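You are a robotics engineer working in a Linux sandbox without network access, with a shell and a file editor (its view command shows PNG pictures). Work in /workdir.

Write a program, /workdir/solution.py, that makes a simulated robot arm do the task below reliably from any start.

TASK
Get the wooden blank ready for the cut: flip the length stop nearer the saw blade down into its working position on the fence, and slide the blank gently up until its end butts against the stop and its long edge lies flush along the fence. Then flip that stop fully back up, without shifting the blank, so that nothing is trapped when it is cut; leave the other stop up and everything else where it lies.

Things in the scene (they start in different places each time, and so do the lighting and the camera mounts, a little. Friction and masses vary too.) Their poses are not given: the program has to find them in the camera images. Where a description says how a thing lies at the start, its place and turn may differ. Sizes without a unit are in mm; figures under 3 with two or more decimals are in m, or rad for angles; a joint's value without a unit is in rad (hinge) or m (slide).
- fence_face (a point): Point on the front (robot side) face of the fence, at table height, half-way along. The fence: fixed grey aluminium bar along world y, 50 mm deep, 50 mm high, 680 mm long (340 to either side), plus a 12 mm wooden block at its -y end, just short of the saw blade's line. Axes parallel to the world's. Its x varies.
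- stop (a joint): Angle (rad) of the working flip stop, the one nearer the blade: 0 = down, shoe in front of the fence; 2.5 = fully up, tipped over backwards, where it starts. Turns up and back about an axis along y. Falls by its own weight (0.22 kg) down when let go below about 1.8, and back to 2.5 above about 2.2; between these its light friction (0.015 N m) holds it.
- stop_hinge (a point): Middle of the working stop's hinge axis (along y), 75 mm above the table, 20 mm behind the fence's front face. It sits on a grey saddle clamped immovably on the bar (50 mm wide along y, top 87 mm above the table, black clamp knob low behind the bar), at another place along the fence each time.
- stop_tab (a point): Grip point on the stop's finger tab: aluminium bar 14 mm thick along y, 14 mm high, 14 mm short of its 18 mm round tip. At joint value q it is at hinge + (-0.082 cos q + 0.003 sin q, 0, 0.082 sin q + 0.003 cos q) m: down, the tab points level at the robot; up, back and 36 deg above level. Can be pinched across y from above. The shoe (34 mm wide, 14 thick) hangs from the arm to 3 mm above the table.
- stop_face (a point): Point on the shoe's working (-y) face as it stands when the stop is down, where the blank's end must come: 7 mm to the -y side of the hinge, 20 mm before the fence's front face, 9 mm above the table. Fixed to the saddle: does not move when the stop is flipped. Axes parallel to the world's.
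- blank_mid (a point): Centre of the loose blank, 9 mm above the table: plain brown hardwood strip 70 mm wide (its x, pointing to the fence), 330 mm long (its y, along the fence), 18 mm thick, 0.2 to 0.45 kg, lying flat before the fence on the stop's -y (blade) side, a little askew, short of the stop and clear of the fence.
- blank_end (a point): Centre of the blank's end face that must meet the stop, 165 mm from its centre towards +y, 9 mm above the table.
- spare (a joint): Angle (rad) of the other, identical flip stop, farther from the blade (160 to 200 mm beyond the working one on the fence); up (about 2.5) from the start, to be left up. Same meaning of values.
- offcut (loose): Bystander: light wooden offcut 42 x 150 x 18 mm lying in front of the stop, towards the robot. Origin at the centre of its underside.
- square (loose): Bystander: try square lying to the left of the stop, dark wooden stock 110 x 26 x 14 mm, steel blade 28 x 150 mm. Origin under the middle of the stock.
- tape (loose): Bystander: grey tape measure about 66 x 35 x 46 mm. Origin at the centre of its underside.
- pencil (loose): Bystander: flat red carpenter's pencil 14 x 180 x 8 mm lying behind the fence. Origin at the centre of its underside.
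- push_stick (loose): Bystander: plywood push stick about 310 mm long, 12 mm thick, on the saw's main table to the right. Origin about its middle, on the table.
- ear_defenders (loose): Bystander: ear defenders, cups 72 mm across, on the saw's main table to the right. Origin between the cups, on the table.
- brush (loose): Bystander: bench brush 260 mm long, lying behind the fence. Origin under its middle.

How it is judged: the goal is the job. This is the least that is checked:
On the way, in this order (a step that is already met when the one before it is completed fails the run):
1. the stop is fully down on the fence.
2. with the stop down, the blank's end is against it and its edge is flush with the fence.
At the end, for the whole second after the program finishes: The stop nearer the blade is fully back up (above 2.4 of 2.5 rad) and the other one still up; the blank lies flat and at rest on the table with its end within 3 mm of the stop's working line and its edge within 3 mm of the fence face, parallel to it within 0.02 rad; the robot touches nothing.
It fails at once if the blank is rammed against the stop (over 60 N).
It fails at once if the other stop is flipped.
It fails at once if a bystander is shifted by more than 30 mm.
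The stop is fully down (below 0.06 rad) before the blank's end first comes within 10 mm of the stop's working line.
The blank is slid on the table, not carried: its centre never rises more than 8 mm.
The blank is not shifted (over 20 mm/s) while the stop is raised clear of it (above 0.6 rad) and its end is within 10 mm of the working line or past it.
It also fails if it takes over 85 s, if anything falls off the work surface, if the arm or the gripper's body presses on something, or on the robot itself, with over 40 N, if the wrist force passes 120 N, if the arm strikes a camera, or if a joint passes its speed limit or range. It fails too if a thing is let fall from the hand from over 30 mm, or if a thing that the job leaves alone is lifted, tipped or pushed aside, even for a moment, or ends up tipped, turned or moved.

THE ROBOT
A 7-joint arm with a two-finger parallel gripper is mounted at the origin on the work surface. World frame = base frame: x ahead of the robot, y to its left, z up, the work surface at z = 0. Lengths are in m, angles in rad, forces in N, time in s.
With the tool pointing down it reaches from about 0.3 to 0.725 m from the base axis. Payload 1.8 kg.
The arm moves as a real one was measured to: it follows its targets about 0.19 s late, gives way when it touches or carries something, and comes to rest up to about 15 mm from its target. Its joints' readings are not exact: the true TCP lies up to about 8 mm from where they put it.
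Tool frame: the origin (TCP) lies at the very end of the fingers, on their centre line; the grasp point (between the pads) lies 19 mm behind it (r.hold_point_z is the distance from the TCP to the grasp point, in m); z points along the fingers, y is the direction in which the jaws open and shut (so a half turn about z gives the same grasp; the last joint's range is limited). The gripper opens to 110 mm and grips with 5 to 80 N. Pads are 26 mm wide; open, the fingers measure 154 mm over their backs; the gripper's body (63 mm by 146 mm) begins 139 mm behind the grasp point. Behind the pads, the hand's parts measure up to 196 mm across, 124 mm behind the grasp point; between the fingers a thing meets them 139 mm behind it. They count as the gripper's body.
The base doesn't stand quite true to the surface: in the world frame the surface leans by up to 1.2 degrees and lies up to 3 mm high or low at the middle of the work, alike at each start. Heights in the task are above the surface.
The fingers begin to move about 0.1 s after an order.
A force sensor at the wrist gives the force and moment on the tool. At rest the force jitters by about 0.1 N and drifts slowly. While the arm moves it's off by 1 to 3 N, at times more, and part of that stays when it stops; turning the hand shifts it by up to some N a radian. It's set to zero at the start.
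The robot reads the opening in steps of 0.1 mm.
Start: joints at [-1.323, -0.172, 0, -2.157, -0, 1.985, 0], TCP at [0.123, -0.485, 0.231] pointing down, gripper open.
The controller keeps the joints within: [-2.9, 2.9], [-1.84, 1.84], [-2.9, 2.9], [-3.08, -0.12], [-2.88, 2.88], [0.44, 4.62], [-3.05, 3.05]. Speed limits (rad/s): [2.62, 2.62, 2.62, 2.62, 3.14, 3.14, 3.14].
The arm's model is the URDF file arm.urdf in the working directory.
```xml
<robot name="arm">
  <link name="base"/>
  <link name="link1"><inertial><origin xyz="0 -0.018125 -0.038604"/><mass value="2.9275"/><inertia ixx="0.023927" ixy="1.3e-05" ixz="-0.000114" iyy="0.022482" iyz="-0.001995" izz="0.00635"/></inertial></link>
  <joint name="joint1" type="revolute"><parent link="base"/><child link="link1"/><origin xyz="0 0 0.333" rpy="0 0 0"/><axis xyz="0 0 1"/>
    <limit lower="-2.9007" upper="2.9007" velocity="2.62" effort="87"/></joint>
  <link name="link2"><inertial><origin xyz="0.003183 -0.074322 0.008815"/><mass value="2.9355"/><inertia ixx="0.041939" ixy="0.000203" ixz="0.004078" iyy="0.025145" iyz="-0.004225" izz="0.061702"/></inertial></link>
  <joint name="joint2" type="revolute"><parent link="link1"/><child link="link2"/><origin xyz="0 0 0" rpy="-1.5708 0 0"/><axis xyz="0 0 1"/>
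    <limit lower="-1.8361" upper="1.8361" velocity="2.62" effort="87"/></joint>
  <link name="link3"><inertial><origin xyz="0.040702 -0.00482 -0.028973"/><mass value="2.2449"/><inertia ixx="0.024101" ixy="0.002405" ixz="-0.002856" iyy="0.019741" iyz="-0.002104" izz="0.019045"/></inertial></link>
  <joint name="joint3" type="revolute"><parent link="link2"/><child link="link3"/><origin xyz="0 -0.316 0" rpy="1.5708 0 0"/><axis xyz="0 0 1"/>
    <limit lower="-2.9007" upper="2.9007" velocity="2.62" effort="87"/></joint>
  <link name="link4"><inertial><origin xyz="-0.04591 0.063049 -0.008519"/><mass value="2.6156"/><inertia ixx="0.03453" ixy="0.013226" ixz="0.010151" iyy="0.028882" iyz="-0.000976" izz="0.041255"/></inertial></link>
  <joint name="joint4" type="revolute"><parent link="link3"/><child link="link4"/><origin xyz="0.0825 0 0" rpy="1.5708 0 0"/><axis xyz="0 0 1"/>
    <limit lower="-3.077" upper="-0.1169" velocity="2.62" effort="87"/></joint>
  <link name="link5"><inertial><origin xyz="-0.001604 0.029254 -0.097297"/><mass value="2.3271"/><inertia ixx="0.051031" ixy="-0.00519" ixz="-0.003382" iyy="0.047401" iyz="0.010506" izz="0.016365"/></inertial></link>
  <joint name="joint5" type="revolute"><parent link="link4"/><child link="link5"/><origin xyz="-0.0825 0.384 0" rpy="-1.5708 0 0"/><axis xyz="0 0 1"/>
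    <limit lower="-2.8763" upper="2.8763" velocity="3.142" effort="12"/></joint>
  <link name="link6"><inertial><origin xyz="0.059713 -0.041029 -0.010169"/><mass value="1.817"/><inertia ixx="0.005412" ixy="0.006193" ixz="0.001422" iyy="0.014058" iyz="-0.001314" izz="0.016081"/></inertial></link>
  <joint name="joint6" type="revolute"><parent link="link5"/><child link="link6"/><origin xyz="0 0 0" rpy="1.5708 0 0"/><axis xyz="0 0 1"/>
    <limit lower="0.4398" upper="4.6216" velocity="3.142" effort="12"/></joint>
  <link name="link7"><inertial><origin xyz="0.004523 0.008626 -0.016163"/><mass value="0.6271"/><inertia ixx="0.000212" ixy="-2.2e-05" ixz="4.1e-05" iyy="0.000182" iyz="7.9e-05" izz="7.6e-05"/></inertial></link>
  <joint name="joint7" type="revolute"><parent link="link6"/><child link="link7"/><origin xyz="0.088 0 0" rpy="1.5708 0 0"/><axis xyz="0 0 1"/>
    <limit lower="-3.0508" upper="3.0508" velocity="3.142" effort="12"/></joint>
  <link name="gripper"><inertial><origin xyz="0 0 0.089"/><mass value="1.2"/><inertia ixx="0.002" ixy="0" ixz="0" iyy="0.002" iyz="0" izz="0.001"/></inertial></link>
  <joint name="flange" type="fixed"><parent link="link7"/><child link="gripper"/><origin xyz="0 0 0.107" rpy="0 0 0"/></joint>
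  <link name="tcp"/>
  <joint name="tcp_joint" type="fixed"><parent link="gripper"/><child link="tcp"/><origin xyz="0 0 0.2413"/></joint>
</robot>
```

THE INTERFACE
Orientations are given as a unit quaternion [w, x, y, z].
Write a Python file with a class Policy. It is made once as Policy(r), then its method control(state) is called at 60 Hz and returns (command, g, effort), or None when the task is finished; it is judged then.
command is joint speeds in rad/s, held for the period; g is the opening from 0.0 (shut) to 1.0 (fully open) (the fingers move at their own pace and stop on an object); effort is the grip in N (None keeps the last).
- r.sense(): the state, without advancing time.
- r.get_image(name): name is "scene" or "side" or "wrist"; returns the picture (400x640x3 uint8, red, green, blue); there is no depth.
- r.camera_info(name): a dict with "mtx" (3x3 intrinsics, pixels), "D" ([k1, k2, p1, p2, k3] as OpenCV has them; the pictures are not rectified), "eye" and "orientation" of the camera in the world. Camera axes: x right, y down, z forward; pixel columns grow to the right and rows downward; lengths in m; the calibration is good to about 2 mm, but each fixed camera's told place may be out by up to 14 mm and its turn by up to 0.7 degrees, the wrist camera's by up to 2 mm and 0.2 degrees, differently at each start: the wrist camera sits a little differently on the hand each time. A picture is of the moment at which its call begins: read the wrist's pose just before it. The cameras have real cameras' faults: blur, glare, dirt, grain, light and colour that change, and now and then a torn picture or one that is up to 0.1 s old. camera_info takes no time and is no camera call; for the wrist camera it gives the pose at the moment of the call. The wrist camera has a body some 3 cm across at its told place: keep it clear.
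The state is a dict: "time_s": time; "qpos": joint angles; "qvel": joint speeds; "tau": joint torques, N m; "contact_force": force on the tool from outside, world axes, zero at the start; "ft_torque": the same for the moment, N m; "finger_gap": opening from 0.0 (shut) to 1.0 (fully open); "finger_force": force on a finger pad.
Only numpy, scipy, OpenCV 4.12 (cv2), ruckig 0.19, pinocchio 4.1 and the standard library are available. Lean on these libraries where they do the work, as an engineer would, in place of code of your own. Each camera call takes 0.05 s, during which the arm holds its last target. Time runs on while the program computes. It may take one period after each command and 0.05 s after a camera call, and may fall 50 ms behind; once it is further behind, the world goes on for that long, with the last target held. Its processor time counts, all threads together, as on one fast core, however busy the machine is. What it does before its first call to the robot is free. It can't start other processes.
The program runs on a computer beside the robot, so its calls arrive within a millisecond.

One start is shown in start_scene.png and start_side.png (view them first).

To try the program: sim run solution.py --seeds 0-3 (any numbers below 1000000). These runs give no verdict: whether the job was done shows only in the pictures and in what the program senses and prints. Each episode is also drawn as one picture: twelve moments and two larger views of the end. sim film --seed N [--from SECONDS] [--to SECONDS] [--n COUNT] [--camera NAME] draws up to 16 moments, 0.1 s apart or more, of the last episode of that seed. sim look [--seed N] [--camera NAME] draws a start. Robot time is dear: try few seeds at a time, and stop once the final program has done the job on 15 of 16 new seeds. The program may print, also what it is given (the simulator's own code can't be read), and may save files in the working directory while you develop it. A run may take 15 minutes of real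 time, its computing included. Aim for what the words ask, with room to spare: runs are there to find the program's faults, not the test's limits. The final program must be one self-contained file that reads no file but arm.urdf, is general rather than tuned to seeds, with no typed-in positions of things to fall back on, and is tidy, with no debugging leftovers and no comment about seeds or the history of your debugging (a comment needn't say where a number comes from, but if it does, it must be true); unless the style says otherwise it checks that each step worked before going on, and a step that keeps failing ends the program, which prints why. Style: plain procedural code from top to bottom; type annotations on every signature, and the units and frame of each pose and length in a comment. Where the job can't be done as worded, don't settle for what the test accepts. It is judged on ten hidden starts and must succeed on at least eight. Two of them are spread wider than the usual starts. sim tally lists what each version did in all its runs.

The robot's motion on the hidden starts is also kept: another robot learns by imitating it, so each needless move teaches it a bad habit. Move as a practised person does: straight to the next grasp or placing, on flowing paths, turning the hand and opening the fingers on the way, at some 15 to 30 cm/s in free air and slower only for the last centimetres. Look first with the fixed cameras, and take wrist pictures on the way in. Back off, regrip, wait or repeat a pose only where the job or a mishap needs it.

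View /workdir/start_scene.png

View /workdir/start_side.png

```bash
cd /workdir; ls -la; sim --help; nproc; python3 -c "import cv2,ruckig,pinocchio,scipy;print(cv2.__version__)"; python3 -c "import matplotlib"
```

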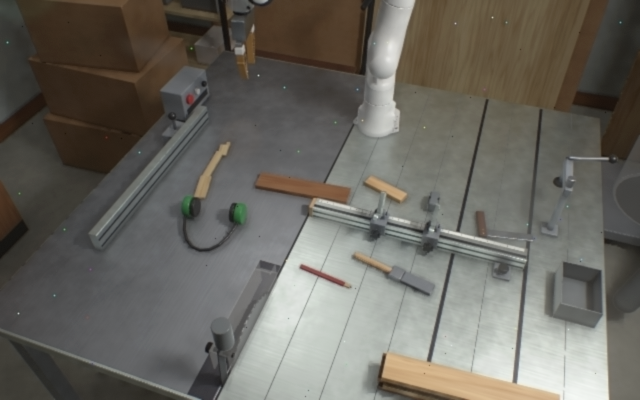

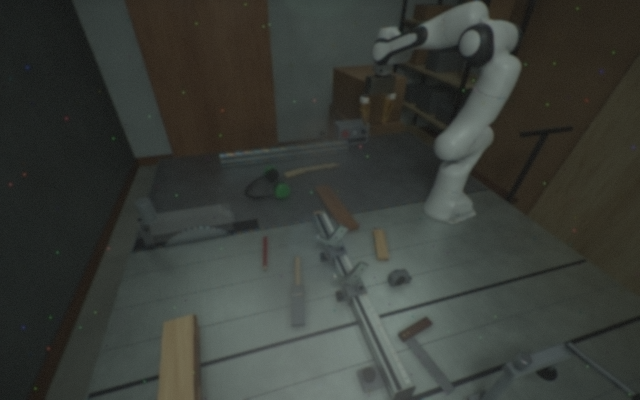

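```text
total 584
drwxr-xr-x  3 agent agent   4096 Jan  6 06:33 .
drwxr-xr-x 23 root  root    4096 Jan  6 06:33 ..
-rw-r--r--  1 agent agent   3548 Jan  1  1970 arm.urdf
drwxr-xr-x  2 agent agent   4096 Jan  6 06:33 pics
-rw-r--r--  1 agent agent 283690 Jan  1  1970 start_scene.png
-rw-r--r--  1 agent agent 291583 Jan  1  1970 start_side.png
usage: sim [-h] {run,look,film,tally} ...

positional arguments:
  {run,look,film,tally}

options:
  -h, --help            show this help message and exit
4
4.12.0
Traceback (most recent call last):
  File "<string>", line 1, in <module>
    import matplotlib
ModuleNotFoundError: No module named 'matplotlib'
```

```bash
cd /workdir; for c in run look film tally; do sim $c --help; done; ls pics; python3 -c "
import cv2
a=cv2.imread('start_scene.png')[150:310,230:560];cv2.imwrite('/tmp/a.png',cv2.resize(a,None,fx=4,fy=4,interpolation=cv2.INTER_CUBIC))"; sim look --seed 1; sim look --seed 2 --camera wrist
```

View /tmp/a.png

```text
usage: sim run [-h] [--seeds SEEDS] [--film] program

positional arguments:
  program

options:
  -h, --help     show this help message and exit
  --seeds SEEDS
  --film
usage: sim look [-h] [--seed SEED] [--camera CAMERA]

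options:
  -h, --help       show this help message and exit
  --seed SEED
  --camera CAMERA
usage: sim film [-h] [--seed SEED] [--from START] [--to STOP] [--n N]
                [--camera CAMERA]

options:
  -h, --help       show this help message and exit
  --seed SEED
  --from START
  --to STOP
  --n N
  --camera CAMERA
usage: sim tally [-h] [program]

positional arguments:
  program

options:
  -h, --help  show this help message and exit
picture: /workdir/pics/look_1.png
picture: /workdir/pics/look_2.png
```

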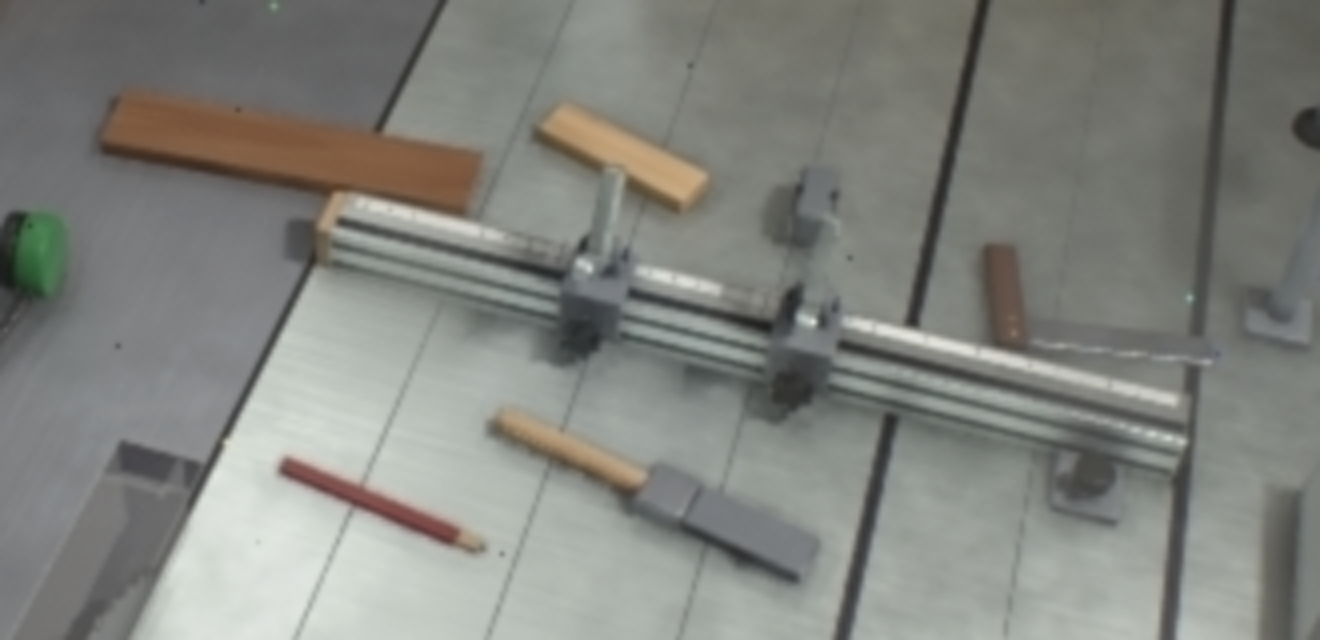

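View /workdir/pics/look_1.png

View /workdir/pics/look_2.png

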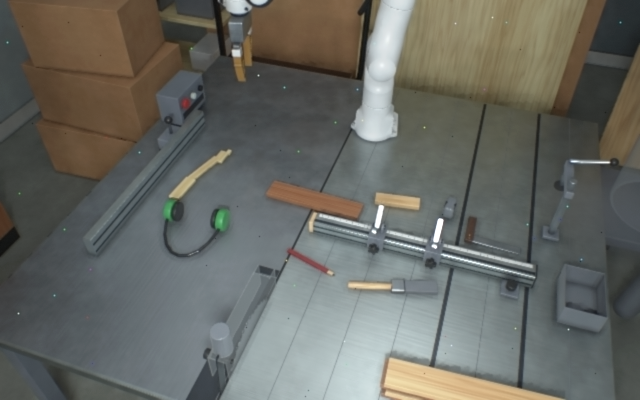

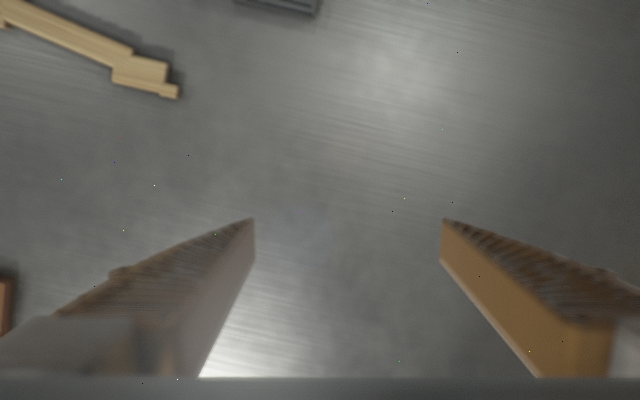

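```bash
cd /workdir; mkdir -p dev data; cat > dev/p0.py <<'E'
import numpy as np, pickle, time, os
class Policy:
    def __init__(s,r):
        s.r=r
    def control(s,st):
        r=s.r
        d={'st':st}
        for n in ('scene','side','wrist'):
            d[n]=(r.camera_info(n),r.get_image(n)); 
        print(st, r.hold_point_z, [a for a in dir(r) if not a.startswith('_')])
        for n in ('scene','side','wrist'): print(n,d[n][0])
        pickle.dump(d,open('data/p0_%d.pkl'%len([f for f in os.listdir('data') if f.startswith('p0')]),'wb'))
        return None
E
sim run dev/p0.py --seeds 0-1; ls data pics
```

```text
seed 0: ran (1.45 s)
  peaks (forces smoothed over 0.04 s; joint_speed as a share of its limit): {'wrist_N': 0.08, 'joint_speed': 0.0}
  printed:
    {'time_s': 0.0, 'qpos': array([-1.32300399e+00, -1.72472730e-01,  8.58387274e-04, -2.15580781e+00,
           -2.23340619e-08,  1.98535346e+00,  7.12768056e-06]), 'qvel': array([-6.11726414e-04, -7.10458190e-05, -5.24977829e-04, -8.19689843e-06,
            6.31634111e-04,  5.46238135e-04, -4.42932680e-04]), 'tau': array([ -0.18527769, -26.32043628,  -0.33523037,  24.97912519,
             0.7338252 ,   2.61189589,   0.04260409]), 'contact_force': array([0., 0., 0.]), 'ft_torque': array([-0.00238163, -0.00154053, -0.00358236]), 'finger_force': 0.0, 'finger_gap': 0.9995294117647059} 0.0189 ['PlanningError', 'camera_info', 'get_image', 'hold_point_z', 'sense']
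    scene {'mtx': array([[537.59,   0.  , 319.5 ],
           [  0.  , 537.59, 199.5 ],
           [  0.  ,   0.  ,   1.  ]]), 'D': array([0., 0., 0., 0., 0.]), 'eye': array([1.71626716, 0.34379734, 1.31684327]), 'orientation': array([-0.23348722,  0.52648706,  0.75608397, -0.31085708])}
    side {'mtx': array([[291.31111111,   0.        , 319.65555556],
           [  0.        , 291.31111111, 205.47777778],
           [  0.        ,   0.        ,   1.        ]]), 'D': array([0., 0., 0., 0., 0.]), 'eye': array([0.79688958, 0.81090293, 0.7751859 ]), 'orientation': array([-0.06854093,  0.10511482,  0.88820495, -0.44197848])}
    wrist {'mtx': array([[393.75,   0.  , 322.88],
           [  0.  , 393.2 , 201.4 ],
           [  0.  ,   0.  ,   1.  ]]), 'D': array([-0.05506,  0.06144, -0.00035,  0.00123, -0.02112]), 'eye': array([ 0.15275339, -0.5462088 ,  0.45343396]), 'orientation': array([-0.01228031, -0.12279976,  0.98724305,  0.10060108])}
seed 1: ran (1.45 s)
  peaks (forces smoothed over 0.04 s; joint_speed as a share of its limit): {'wrist_N': 0.08, 'joint_speed': 0.0}
  printed:
    {'time_s': 0.0, 'qpos': array([-1.32299943e+00, -1.72468549e-01,  8.52024710e-04, -2.15581235e+00,
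            1.26646598e-06,  1.98536553e+00, -1.89008307e-06]), 'qvel': array([-5.08009730e-04,  1.92357425e-04,  8.28207765e-04,  6.05385923e-04,
            7.20665213e-04,  7.86756826e-06, -2.39732790e-04]), 'tau': array([ -0.17747   , -26.2623397 ,  -0.30730122,  25.04828269,
             0.78557691,   2.63420906,   0.04169446]), 'contact_force': array([0., 0., 0.]), 'ft_torque': array([ 0.0035351 , -0.00808816,  0.00239296]), 'finger_force': 0.0, 'finger_gap': 0.9995294117647059} 0.0189 ['PlanningError', 'camera_info', 'get_image', 'hold_point_z', 'sense']
    scene {'mtx': array([[537.59,   0.  , 319.5 ],
           [  0.  , 537.59, 199.5 ],
           [  0.  ,   0.  ,   1.  ]]), 'D': array([0., 0., 0., 0., 0.]), 'eye': array([1.72241017, 0.32529921, 1.27055647]), 'orientation': array([-0.23596623,  0.53298101,  0.75060088, -0.31120652])}
    side {'mtx': array([[291.31111111,   0.        , 319.65555556],
           [  0.        , 291.31111111, 205.47777778],
           [  0.        ,   0.        ,   1.        ]]), 'D': array([0., 0., 0., 0., 0.]), 'eye': array([0.79671676, 0.82420632, 0.79073415]), 'orientation': array([-0.05848346,  0.12858297,  0.88615454, -0.44133461])}
    wrist {'mtx': array([[393.75,   0.  , 322.88],
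           [  0.  , 393.2 , 201.4 ],
           [  0.  ,   0.  ,   1.  ]]), 'D': array([-0.05506,  0.06144, -0.00035,  0.00123, -0.02112]), 'eye': array([ 0.15275331, -0.54620885,  0.45343307]), 'orientation': array([-0.01228031, -0.12279976,  0.98724305,  0.10060108])}
2 run
data:
p0_0.pkl
p0_1.pkl

pics:
look_1.png
look_2.png
```

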